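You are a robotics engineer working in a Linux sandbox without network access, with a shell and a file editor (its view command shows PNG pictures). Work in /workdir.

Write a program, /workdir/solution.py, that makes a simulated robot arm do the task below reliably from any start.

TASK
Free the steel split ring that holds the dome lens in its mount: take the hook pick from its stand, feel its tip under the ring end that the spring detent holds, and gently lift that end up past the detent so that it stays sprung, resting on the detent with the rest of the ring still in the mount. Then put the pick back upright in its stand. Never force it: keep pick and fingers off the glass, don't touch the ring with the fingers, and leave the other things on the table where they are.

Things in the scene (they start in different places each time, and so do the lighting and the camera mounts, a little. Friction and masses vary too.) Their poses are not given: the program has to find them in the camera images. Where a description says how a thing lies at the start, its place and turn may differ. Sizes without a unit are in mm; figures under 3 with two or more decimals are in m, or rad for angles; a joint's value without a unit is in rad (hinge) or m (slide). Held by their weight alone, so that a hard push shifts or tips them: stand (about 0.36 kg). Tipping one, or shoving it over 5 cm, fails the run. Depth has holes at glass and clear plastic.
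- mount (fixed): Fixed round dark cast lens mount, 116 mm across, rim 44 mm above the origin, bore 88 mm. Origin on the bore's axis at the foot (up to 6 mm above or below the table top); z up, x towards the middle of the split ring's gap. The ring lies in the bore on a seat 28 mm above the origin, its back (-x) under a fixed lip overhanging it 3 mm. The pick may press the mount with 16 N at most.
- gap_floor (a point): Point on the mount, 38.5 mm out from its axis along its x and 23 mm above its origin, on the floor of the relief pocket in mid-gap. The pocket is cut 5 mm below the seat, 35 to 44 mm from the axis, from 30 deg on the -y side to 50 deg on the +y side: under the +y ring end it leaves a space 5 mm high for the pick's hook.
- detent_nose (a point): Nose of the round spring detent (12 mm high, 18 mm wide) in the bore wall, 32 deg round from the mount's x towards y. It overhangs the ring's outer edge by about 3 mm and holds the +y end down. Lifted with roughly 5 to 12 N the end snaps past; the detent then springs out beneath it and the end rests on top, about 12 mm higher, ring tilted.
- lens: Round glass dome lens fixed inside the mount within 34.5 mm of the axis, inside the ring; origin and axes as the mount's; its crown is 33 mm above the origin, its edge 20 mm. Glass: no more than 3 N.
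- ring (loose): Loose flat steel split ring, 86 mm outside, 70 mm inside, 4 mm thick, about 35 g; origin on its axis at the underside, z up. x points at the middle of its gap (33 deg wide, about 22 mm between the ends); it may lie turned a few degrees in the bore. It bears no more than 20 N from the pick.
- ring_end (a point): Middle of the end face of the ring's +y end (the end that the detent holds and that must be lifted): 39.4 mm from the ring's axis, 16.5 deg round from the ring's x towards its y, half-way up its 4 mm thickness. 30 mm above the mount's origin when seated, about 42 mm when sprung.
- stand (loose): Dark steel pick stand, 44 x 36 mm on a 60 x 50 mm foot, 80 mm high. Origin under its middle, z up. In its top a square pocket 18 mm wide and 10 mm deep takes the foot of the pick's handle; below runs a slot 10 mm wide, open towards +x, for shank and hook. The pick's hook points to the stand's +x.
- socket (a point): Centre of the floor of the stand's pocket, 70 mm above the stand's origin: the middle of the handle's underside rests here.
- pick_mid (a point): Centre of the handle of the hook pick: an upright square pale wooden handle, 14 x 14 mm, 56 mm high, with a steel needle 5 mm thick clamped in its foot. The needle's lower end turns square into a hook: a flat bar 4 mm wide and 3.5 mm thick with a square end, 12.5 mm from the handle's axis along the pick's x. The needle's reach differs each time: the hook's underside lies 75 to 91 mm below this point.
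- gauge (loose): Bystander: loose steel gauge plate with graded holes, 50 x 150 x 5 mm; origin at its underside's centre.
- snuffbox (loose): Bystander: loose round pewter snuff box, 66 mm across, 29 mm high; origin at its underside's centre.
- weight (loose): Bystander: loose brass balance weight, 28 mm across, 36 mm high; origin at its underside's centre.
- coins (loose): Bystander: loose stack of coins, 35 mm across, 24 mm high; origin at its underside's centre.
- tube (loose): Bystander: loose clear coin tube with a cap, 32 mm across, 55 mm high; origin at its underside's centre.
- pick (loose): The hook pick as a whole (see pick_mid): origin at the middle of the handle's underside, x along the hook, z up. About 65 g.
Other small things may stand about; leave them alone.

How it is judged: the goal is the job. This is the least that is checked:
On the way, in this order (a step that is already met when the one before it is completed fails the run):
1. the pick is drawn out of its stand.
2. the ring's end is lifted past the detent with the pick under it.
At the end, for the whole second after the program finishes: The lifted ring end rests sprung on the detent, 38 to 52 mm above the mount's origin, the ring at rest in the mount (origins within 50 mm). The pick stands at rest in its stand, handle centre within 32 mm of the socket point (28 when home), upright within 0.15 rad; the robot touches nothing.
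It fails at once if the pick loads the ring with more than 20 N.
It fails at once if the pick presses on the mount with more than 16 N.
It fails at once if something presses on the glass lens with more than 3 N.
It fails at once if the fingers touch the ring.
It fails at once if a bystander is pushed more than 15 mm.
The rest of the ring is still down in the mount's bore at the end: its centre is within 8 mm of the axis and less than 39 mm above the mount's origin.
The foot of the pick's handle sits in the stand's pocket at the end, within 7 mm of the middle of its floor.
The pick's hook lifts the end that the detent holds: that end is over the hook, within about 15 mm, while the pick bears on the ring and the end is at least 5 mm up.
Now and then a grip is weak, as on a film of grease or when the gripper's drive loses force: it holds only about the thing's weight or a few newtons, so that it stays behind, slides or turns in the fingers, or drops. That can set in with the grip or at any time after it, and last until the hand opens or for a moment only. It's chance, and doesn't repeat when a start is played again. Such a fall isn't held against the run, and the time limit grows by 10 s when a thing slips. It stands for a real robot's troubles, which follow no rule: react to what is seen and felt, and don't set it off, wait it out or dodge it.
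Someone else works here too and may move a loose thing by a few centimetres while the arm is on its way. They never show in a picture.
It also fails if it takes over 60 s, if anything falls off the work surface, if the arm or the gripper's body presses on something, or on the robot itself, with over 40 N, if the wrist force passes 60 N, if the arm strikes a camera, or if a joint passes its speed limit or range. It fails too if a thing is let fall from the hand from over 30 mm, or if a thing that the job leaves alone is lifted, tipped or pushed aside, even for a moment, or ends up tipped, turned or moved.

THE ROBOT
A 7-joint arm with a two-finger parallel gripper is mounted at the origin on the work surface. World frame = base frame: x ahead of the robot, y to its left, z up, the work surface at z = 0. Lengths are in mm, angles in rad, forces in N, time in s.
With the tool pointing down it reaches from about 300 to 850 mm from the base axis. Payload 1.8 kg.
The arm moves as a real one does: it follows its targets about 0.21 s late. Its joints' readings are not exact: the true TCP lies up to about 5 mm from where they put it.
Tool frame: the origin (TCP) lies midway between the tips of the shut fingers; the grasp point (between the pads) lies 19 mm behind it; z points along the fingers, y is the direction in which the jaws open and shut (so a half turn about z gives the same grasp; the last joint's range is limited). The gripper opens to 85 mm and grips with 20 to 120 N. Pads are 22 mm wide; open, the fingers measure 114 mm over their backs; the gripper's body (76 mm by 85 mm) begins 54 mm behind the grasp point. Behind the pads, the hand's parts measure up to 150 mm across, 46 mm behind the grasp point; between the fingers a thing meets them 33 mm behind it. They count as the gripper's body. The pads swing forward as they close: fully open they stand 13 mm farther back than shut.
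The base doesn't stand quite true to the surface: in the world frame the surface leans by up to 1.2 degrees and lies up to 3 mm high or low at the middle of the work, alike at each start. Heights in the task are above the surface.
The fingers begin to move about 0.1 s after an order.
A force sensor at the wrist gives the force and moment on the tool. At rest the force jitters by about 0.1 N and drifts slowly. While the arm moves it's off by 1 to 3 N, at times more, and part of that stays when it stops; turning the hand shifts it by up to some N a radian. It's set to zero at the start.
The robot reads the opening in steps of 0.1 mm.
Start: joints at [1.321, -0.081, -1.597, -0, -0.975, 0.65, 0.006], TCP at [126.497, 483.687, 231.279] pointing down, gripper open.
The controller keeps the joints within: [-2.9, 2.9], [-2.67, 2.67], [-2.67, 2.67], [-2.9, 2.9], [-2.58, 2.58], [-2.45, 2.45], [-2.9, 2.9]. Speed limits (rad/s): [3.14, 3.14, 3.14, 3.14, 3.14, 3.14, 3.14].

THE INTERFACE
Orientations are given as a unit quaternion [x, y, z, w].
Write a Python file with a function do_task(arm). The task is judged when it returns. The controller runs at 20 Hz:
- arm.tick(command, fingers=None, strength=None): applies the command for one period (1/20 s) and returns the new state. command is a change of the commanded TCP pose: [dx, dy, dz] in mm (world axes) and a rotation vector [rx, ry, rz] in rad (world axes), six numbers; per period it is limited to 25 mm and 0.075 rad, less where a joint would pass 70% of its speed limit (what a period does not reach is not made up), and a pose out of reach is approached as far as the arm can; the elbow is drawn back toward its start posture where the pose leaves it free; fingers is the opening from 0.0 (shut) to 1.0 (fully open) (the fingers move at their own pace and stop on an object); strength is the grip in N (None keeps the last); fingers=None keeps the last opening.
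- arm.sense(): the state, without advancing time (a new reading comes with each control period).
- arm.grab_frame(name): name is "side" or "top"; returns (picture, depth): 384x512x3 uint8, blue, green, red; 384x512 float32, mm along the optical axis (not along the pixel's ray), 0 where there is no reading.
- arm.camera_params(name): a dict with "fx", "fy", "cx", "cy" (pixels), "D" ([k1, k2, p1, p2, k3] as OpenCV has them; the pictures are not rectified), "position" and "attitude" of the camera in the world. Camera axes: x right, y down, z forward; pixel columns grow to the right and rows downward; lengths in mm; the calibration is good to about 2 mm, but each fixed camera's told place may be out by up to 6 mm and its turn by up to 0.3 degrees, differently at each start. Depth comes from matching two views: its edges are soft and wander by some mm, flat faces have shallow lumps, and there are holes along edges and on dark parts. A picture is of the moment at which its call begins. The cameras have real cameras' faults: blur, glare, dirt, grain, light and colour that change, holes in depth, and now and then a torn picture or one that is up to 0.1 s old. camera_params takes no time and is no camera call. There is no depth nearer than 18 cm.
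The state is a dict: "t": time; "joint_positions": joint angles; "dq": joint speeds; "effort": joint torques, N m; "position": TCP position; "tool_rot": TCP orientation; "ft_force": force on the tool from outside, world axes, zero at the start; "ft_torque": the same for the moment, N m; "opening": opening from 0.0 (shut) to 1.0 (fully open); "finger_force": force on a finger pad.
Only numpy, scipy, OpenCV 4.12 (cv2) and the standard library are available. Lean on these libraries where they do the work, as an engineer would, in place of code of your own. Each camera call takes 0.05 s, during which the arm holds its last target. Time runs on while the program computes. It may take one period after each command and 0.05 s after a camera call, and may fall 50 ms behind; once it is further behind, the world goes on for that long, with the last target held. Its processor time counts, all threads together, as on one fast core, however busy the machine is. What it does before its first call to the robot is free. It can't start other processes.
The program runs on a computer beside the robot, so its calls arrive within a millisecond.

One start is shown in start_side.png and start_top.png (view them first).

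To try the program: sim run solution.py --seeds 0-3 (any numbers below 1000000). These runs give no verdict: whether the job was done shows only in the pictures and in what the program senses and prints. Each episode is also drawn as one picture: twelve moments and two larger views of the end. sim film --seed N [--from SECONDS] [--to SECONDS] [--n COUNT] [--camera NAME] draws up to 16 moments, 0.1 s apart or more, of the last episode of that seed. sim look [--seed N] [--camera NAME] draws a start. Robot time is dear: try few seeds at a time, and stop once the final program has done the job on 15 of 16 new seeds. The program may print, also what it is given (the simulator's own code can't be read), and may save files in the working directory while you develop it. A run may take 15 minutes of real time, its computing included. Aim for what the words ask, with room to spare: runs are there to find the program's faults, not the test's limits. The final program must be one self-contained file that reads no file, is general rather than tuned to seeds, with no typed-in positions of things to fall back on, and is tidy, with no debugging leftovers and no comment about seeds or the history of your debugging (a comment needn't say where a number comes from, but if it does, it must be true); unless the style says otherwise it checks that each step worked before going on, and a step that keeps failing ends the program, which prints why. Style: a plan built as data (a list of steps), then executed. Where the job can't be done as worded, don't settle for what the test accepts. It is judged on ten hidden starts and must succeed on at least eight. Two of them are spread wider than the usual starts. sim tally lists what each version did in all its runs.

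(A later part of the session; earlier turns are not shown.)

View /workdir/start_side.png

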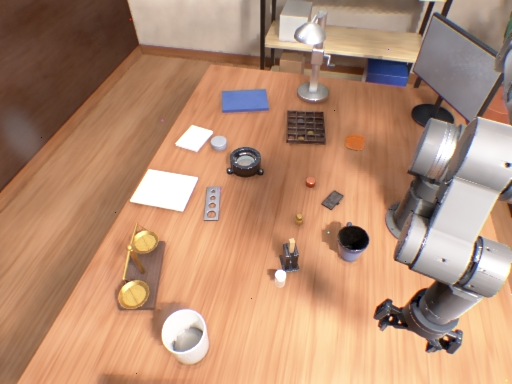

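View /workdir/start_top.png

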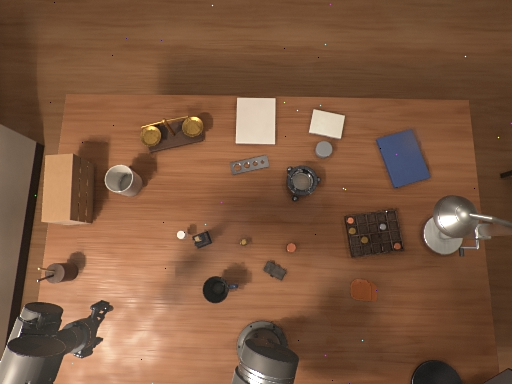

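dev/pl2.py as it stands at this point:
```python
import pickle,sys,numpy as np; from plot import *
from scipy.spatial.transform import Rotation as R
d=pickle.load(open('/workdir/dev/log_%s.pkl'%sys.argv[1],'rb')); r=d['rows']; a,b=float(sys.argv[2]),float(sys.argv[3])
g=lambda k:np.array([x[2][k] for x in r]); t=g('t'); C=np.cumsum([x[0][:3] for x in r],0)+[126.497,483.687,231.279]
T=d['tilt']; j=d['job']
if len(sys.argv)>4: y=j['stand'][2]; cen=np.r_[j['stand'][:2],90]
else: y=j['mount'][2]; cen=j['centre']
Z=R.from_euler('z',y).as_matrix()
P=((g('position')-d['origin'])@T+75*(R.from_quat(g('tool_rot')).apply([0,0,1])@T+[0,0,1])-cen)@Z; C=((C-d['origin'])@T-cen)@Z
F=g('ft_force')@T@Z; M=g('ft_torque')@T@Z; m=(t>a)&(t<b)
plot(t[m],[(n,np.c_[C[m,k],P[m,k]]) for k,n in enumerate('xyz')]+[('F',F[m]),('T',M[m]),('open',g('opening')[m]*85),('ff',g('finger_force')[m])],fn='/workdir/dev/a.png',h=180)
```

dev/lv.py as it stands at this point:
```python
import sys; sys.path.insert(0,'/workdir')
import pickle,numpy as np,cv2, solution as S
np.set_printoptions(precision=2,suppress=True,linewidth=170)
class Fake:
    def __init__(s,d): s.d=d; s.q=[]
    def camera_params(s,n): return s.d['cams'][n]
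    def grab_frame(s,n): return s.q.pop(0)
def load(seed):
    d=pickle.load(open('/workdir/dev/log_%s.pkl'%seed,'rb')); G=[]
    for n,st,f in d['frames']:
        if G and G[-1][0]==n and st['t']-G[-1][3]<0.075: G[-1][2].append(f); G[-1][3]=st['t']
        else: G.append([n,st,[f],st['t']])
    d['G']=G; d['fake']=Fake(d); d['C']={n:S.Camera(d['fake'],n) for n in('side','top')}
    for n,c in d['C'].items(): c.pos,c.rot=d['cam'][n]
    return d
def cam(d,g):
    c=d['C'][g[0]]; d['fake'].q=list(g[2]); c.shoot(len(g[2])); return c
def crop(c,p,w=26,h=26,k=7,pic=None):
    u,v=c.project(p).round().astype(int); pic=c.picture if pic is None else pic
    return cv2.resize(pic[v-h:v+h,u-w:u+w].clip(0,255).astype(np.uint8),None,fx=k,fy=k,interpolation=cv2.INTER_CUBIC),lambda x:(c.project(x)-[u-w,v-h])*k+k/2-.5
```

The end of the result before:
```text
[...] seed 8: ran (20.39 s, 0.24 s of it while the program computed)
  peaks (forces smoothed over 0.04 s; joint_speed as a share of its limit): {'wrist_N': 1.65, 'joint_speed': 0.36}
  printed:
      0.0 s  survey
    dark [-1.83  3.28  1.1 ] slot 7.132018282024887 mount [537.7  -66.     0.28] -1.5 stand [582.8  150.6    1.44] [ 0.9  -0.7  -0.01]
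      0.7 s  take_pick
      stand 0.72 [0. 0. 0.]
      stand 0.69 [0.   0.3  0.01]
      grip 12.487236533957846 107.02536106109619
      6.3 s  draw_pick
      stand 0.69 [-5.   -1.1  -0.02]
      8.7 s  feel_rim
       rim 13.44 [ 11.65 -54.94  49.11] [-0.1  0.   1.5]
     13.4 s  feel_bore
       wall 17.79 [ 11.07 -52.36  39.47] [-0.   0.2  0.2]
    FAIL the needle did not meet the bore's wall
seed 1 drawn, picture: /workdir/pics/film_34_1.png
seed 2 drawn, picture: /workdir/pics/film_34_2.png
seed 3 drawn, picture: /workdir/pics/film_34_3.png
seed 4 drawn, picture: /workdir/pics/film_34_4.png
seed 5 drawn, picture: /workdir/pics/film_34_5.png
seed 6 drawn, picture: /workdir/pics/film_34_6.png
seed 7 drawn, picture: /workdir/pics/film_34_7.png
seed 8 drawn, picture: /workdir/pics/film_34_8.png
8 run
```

```bash
cd /workdir/dev; python3 pl2.py 7 5 20; cp a.png a7.png; python3 pl2.py 8 5 20; cp a.png a8.png;  python3 pl2.py 4 33 41 s; cat > v4.py <<'E'
from lv import *
rows=[]
for s in sys.argv[1:]:
    d=load(s); r=[]
    for g in [g for g in d['G'] if g[0]=='side'][1:]:
        p=(g[1]['position']-d['origin'])@d['tilt']
        q,f=crop(cam(d,g),p-[0,0,45],18,36,4); cv2.circle(q,tuple(f(p).astype(int).tolist()),1,(0,255,0),-1); cv2.putText(q,'%.1f'%g[1]['t'],(2,12),0,.45,(0,255,255)); r.append(q)
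    while len(r)<11: r.append(r[0]*0)
    rows.append(np.hstack(r[:11]))
cv2.imwrite('b.png',np.vstack(rows))
E
python3 v4.py 1 2 4 7 8
```

View /workdir/dev/b.png

View /workdir/dev/a7.png

View /workdir/dev/a8.png

View /workdir/dev/a.png

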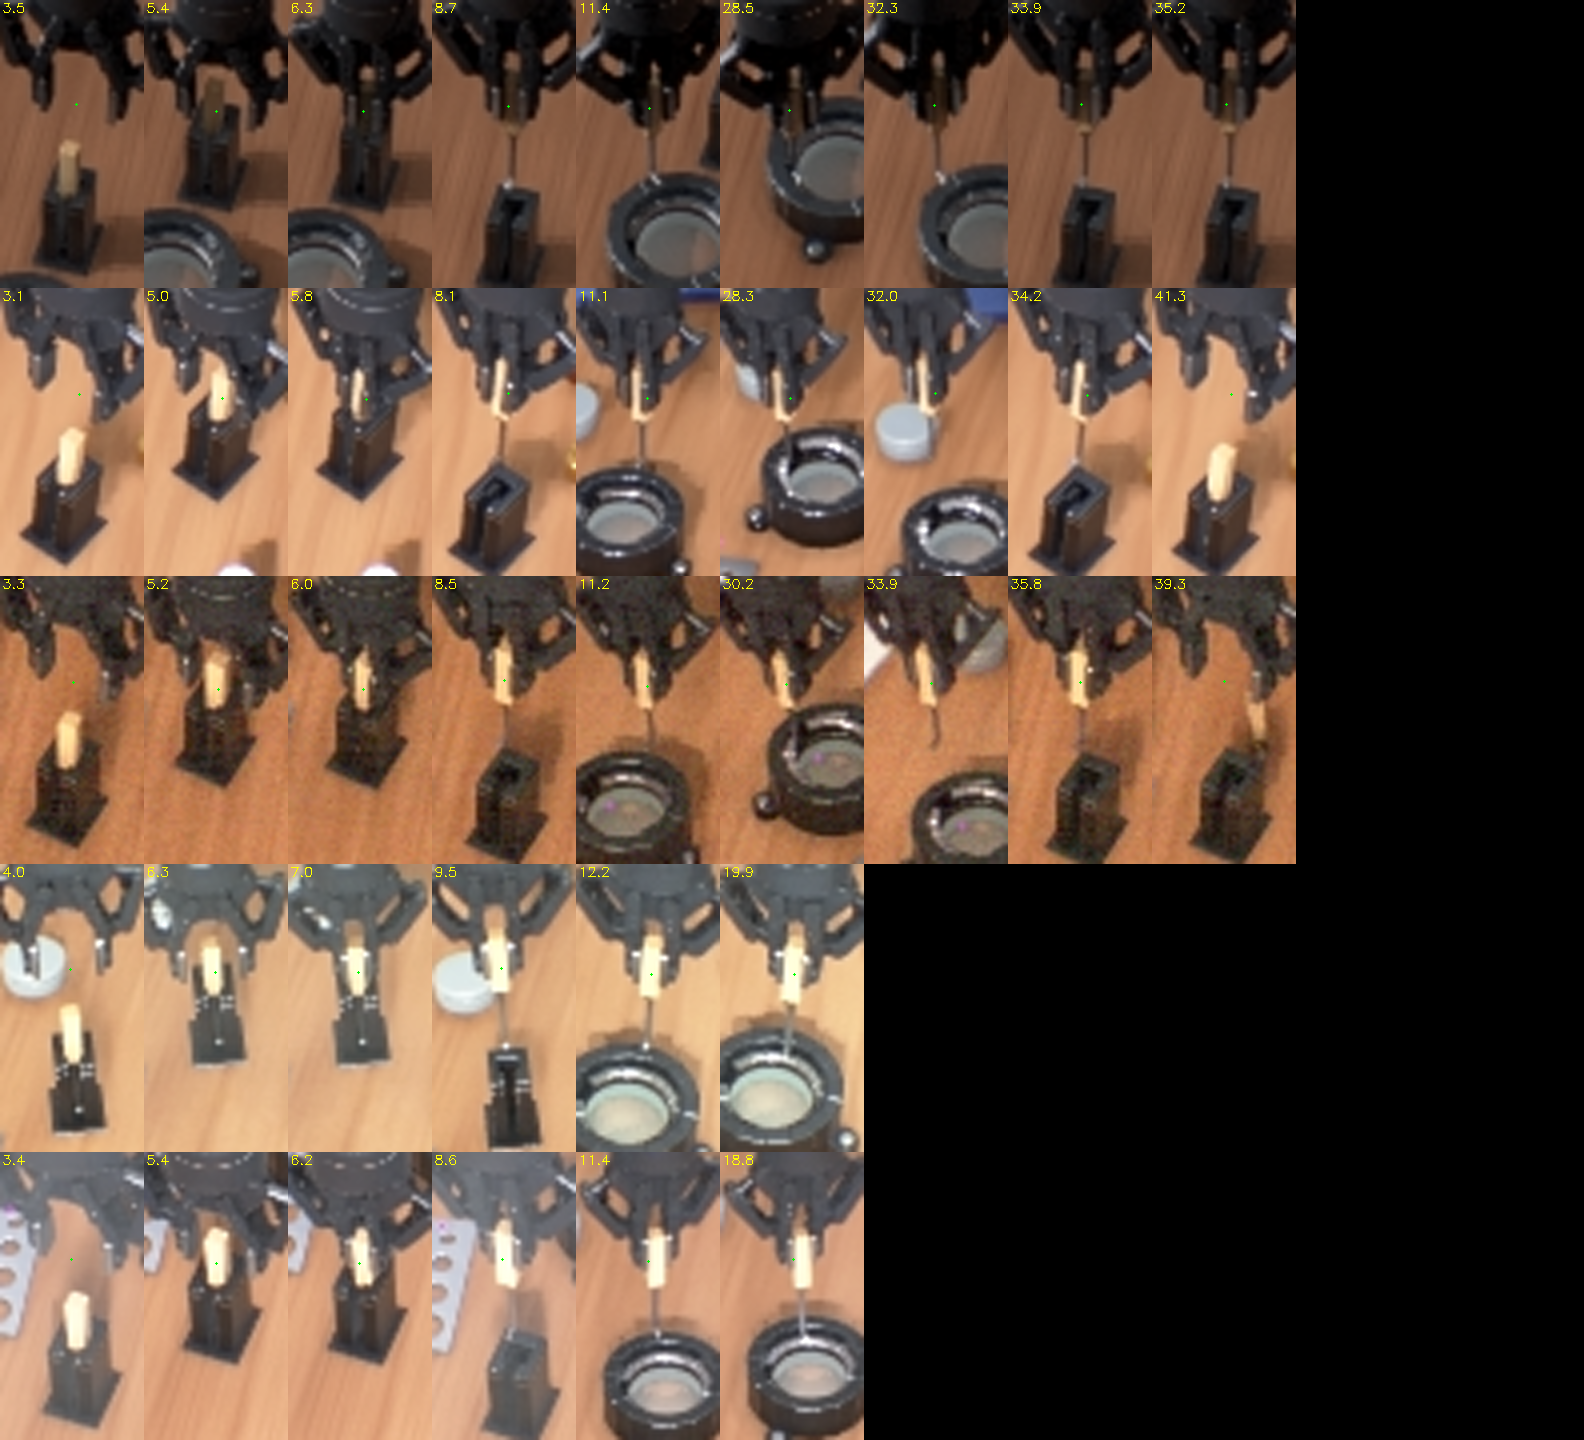

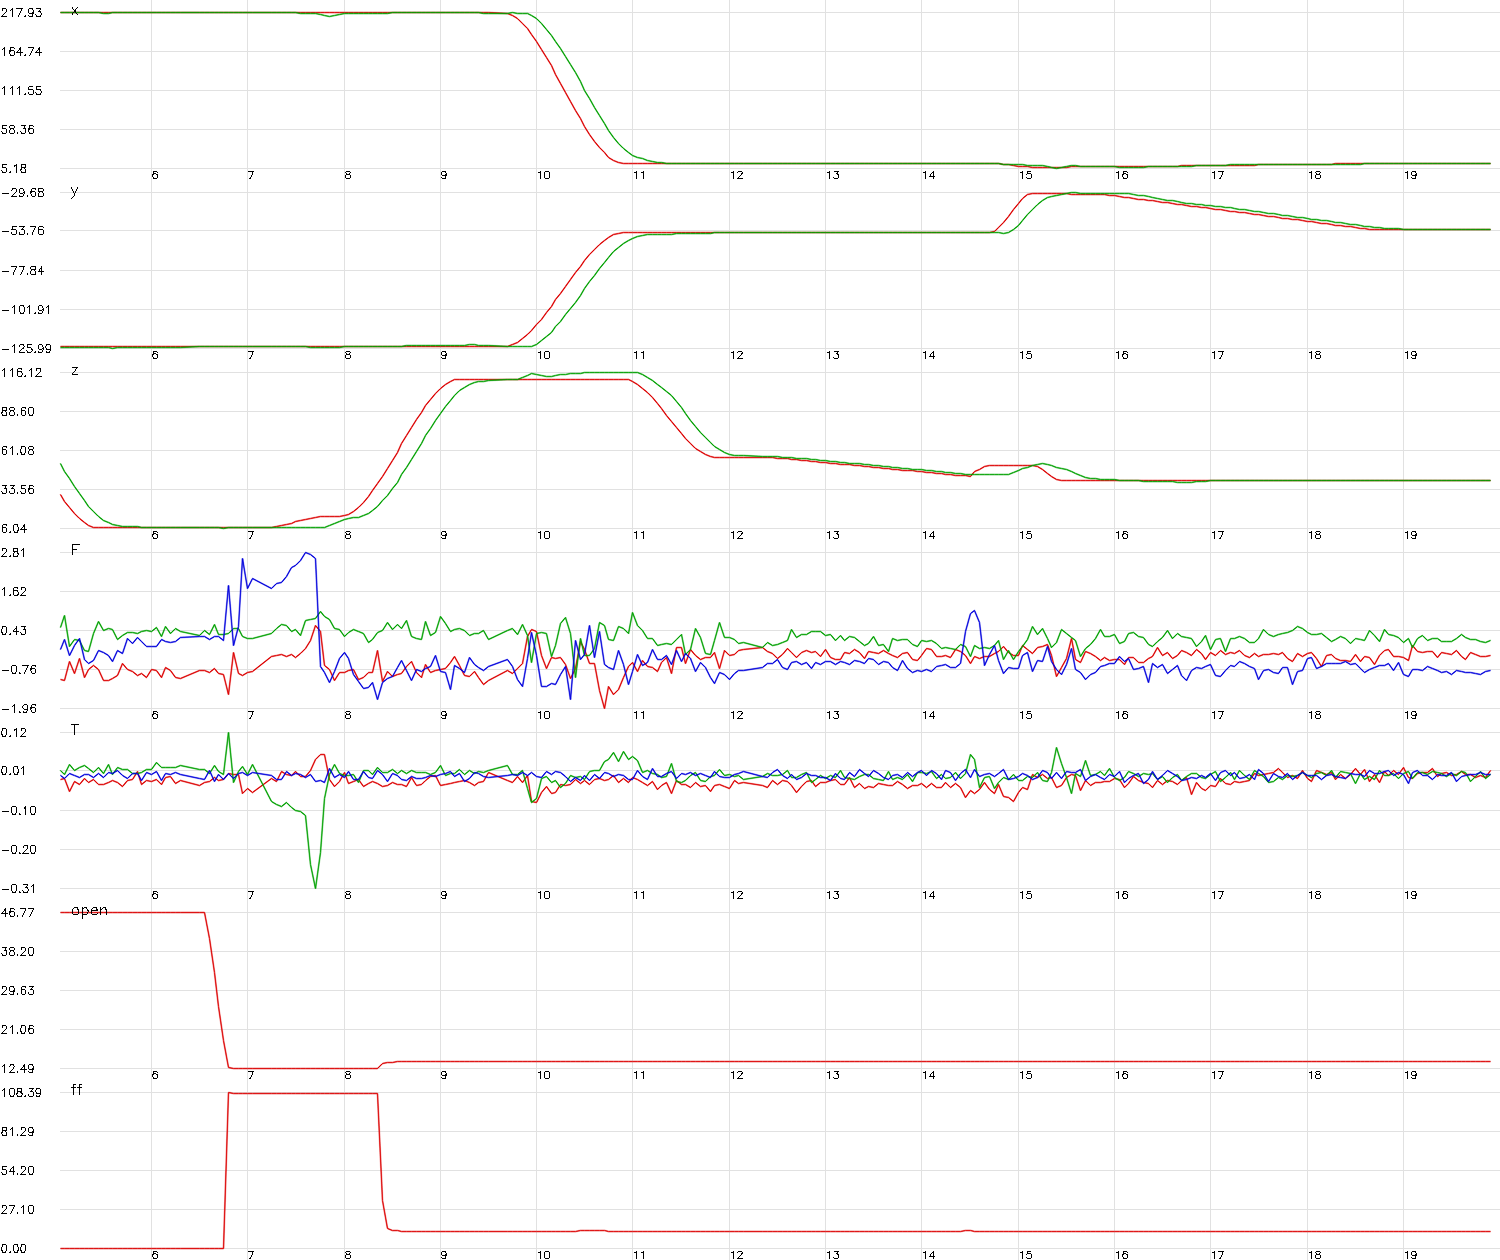

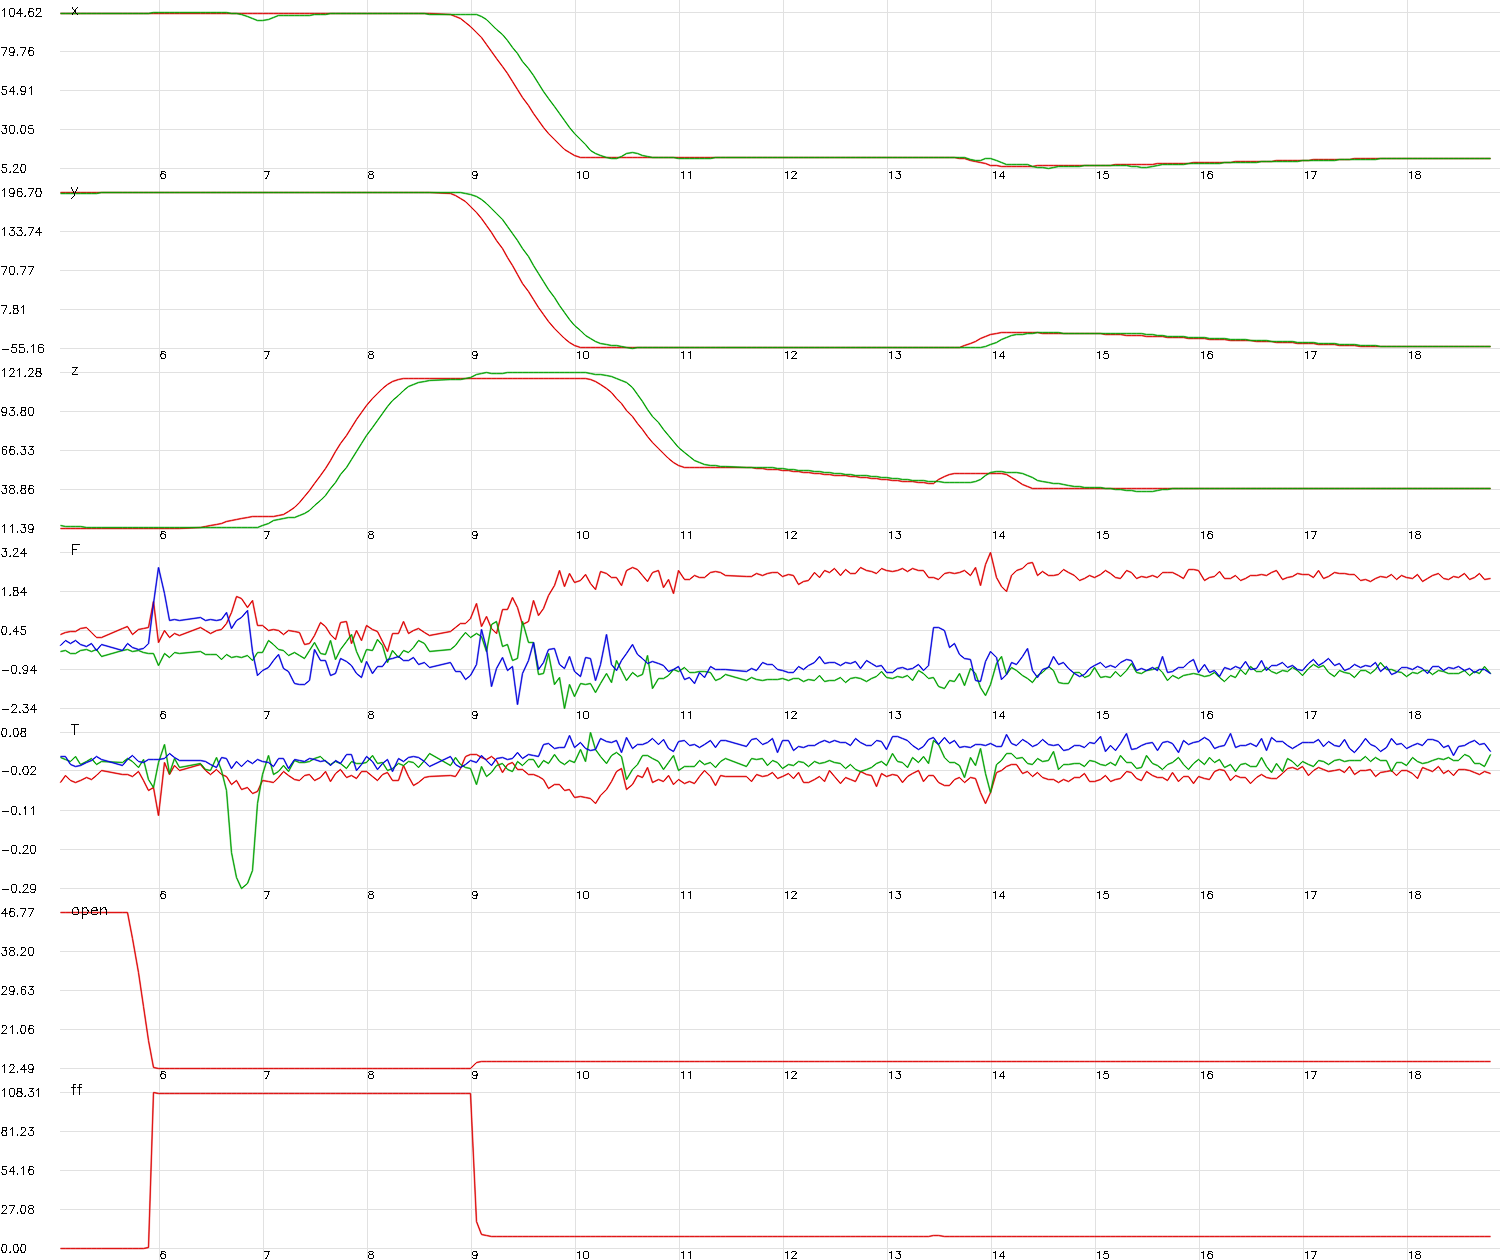

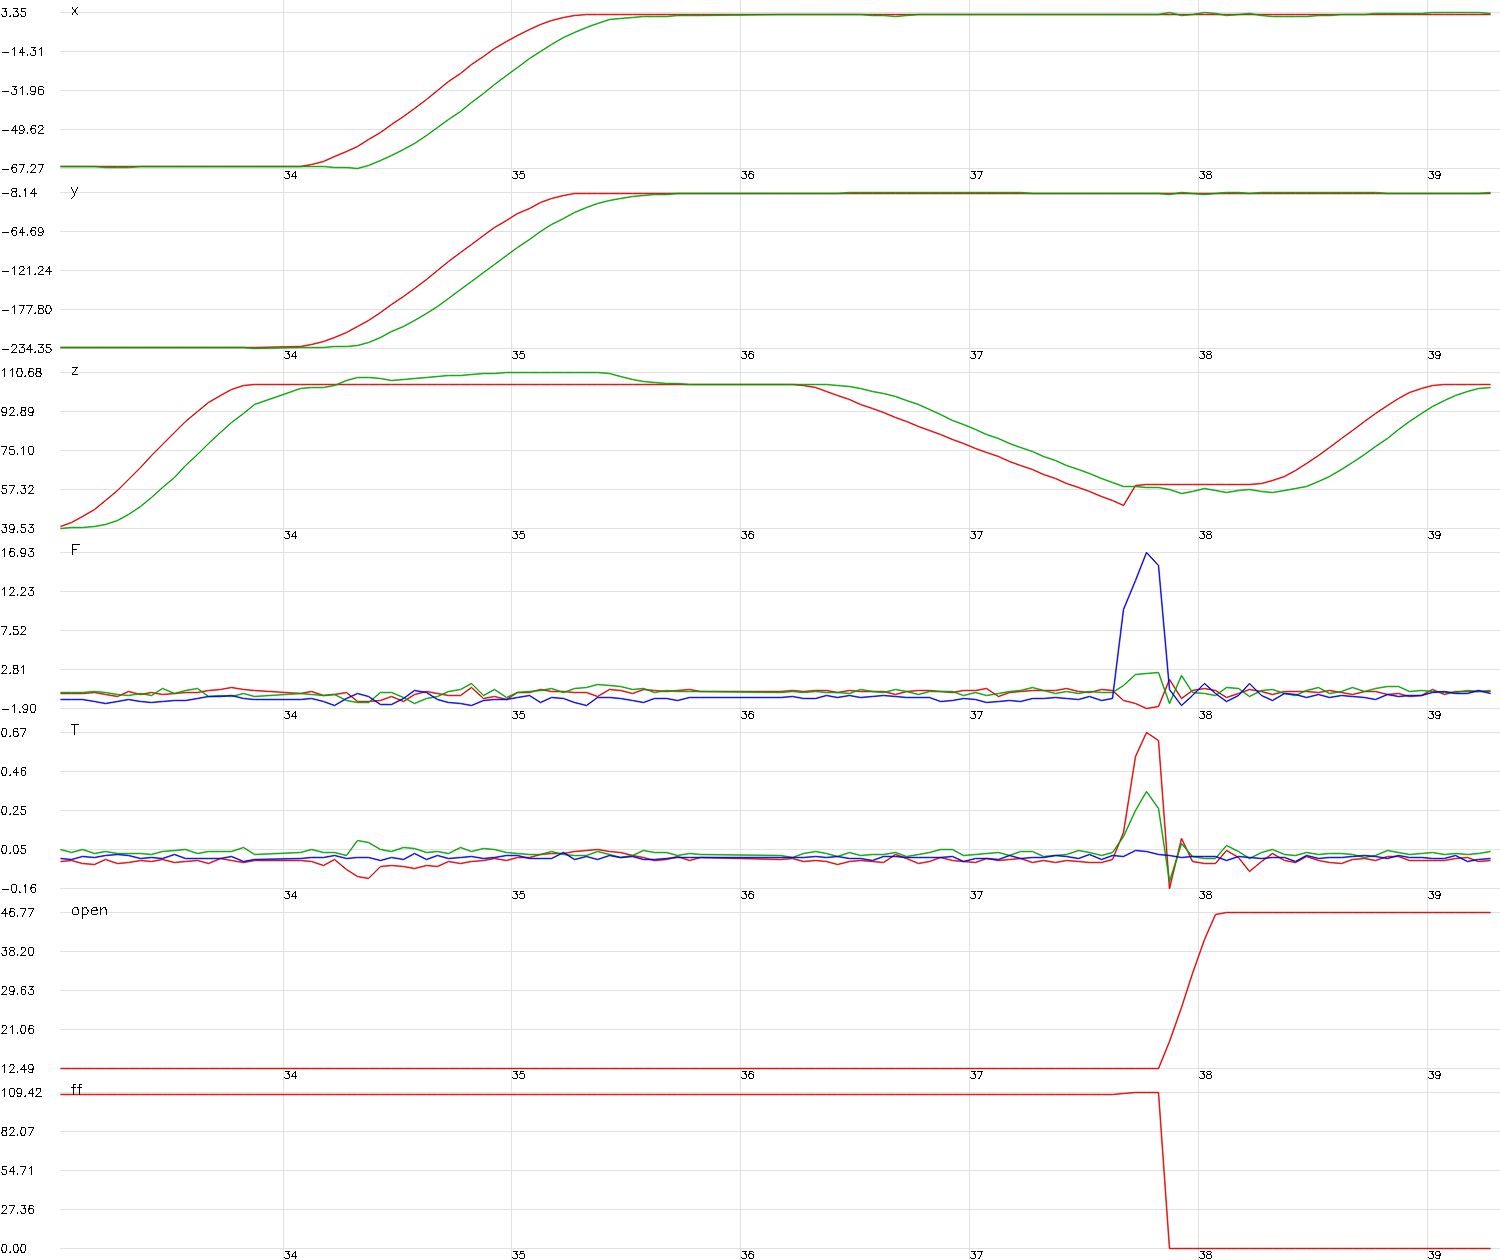

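```bash
cd /workdir/dev; cat > v5.py <<'E'
from lv import *
from scipy.spatial.transform import Rotation as R
def fingers(op,back,th=7,w=22,L=22):
    return [S.box(w,th,back,back+L)+[0,s*(op/2+th/2),0] for s in(-1,1)],[S.box(w+6,op+60,back+L-2,back+L+40)]
def fit(d,g,**kw):
    c=cam(d,g); st=g[1]; p=(st['position']-d['origin'])@d['tilt']; x=R.from_quat(st['tool_rot']).apply([1,0,0])@d['tilt']; pose=np.r_[p[:2],np.arctan2(x[1],x[0])]
    op=st['opening']*85; parts,cov=fingers(op,p[2]+(1 if op>20 else 0),**kw)
    if op<20: cov.append(S.box(14,14,p[2]-20,p[2]+36))
    O=S.Outline(c,p); a=np.arange(-15,15.1,1.5); s,q=O.best(parts,pose,S.grid(a,a,[0]),cov); a=np.arange(-4,5)*.3; s,q=O.best(parts,q,S.grid(a,a,[0]),cov)
    im,f=crop(c,p,18,18,7); X,N=O.silhouette(parts,q,cov)
    for u in f(S.place(X,q)): cv2.circle(im,tuple(u.round().astype(int).tolist()),1,(0,255,0),-1)
    return s,q-pose,im
if __name__=='__main__':
    D=[load(s) for s in range(9)]
    for kw in (dict(),dict(th=5),dict(th=9),dict(th=11),dict(w=18),dict(w=25),dict(L=16),dict(L=28)):
        print(kw,np.mean([fit(d,[g for g in d['G'] if g[0]=='side'][1],**kw)[0] for d in D]))
    rows=[]
    for k,d in enumerate(D):
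        G=[g for g in d['G'] if g[0]=='side']; F=[fit(d,G[i]) for i in (1,4,5)]; j=d['job']
        print(k,[(round(f[0],2),f[1][:2]) for f in F],'side->robot by touch',j['centre'][:2]-j['mount'][:2]+j['side_bias'][:2])
        rows.append(np.hstack([f[2] for f in F]))
    rows.append(rows[0]*0)
    cv2.imwrite('b.png',np.hstack([np.vstack(rows[:5]),np.vstack(rows[5:])]))
E
python3 v5.py
```

View /workdir/dev/b.png

```text
{} 0.49772428640443483
{'th': 5} 0.45954373737480975
{'th': 9} 0.4932726893223818
{'th': 11} 0.5044129211215516
{'w': 18} 0.5078079726415109
{'w': 25} 0.5015477301942263
{'L': 16} 0.49834244684608403
{'L': 28} 0.4903901196660383
0 [(np.float64(0.43), array([-4.2,  0.9])), (np.float64(0.43), array([-5.4,  3.3])), (np.float64(0.67), array([ 1.8, -1.5]))] side->robot by touch [ 6.38 -2.82]
1 [(np.float64(0.55), array([-3.6,  4.2])), (np.float64(0.62), array([-8.1,  2.7])), (np.float64(0.78), array([-5.7, -5.1]))] side->robot by touch [ 1.4  -2.06]
2 [(np.float64(0.58), array([3.6, 3.9])), (np.float64(0.76), array([-13.2,  11.7])), (np.float64(0.78), array([-12.3,   8.7]))] side->robot by touch [-4.8  -3.07]
3 [(np.float64(0.41), array([ -8.1, -10.2])), (np.float64(0.27), array([5.1, 4.2])), (np.float64(0.46), array([16.2,  3.3]))] side->robot by touch [ 5.43 -3.22]
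4 [(np.float64(0.45), array([-2.4, -0.6])), (np.float64(0.74), array([  4.2, -10.8])), (np.float64(0.74), array([ 5.1, -5.7]))] side->robot by touch [1.61 0.03]
5 [(np.float64(0.68), array([-4.5, -6.9])), (np.float64(0.5), array([-16.2,  -8.1])), (np.float64(0.45), array([-5.4, -1.5]))] side->robot by touch [ 3.73 -0.17]
6 [(np.float64(0.61), array([-3. , -1.5])), (np.float64(0.71), array([ 4.2, -7.5])), (np.float64(0.22), array([15.9,  9.3]))] side->robot by touch [ 2.57 -3.14]
7 [(np.float64(0.38), array([ 2.4, -0.3])), (np.float64(0.3), array([-16.2, -14.7])), (np.float64(0.51), array([-0.6,  1.8]))] side->robot by touch [-3.7  1. ]
8 [(np.float64(0.41), array([ -7.8, -12.9])), (np.float64(0.52), array([  2.4, -12. ])), (np.float64(0.52), array([16.2,  5.7]))] side->robot by touch [ 0.9 -0.7]
```

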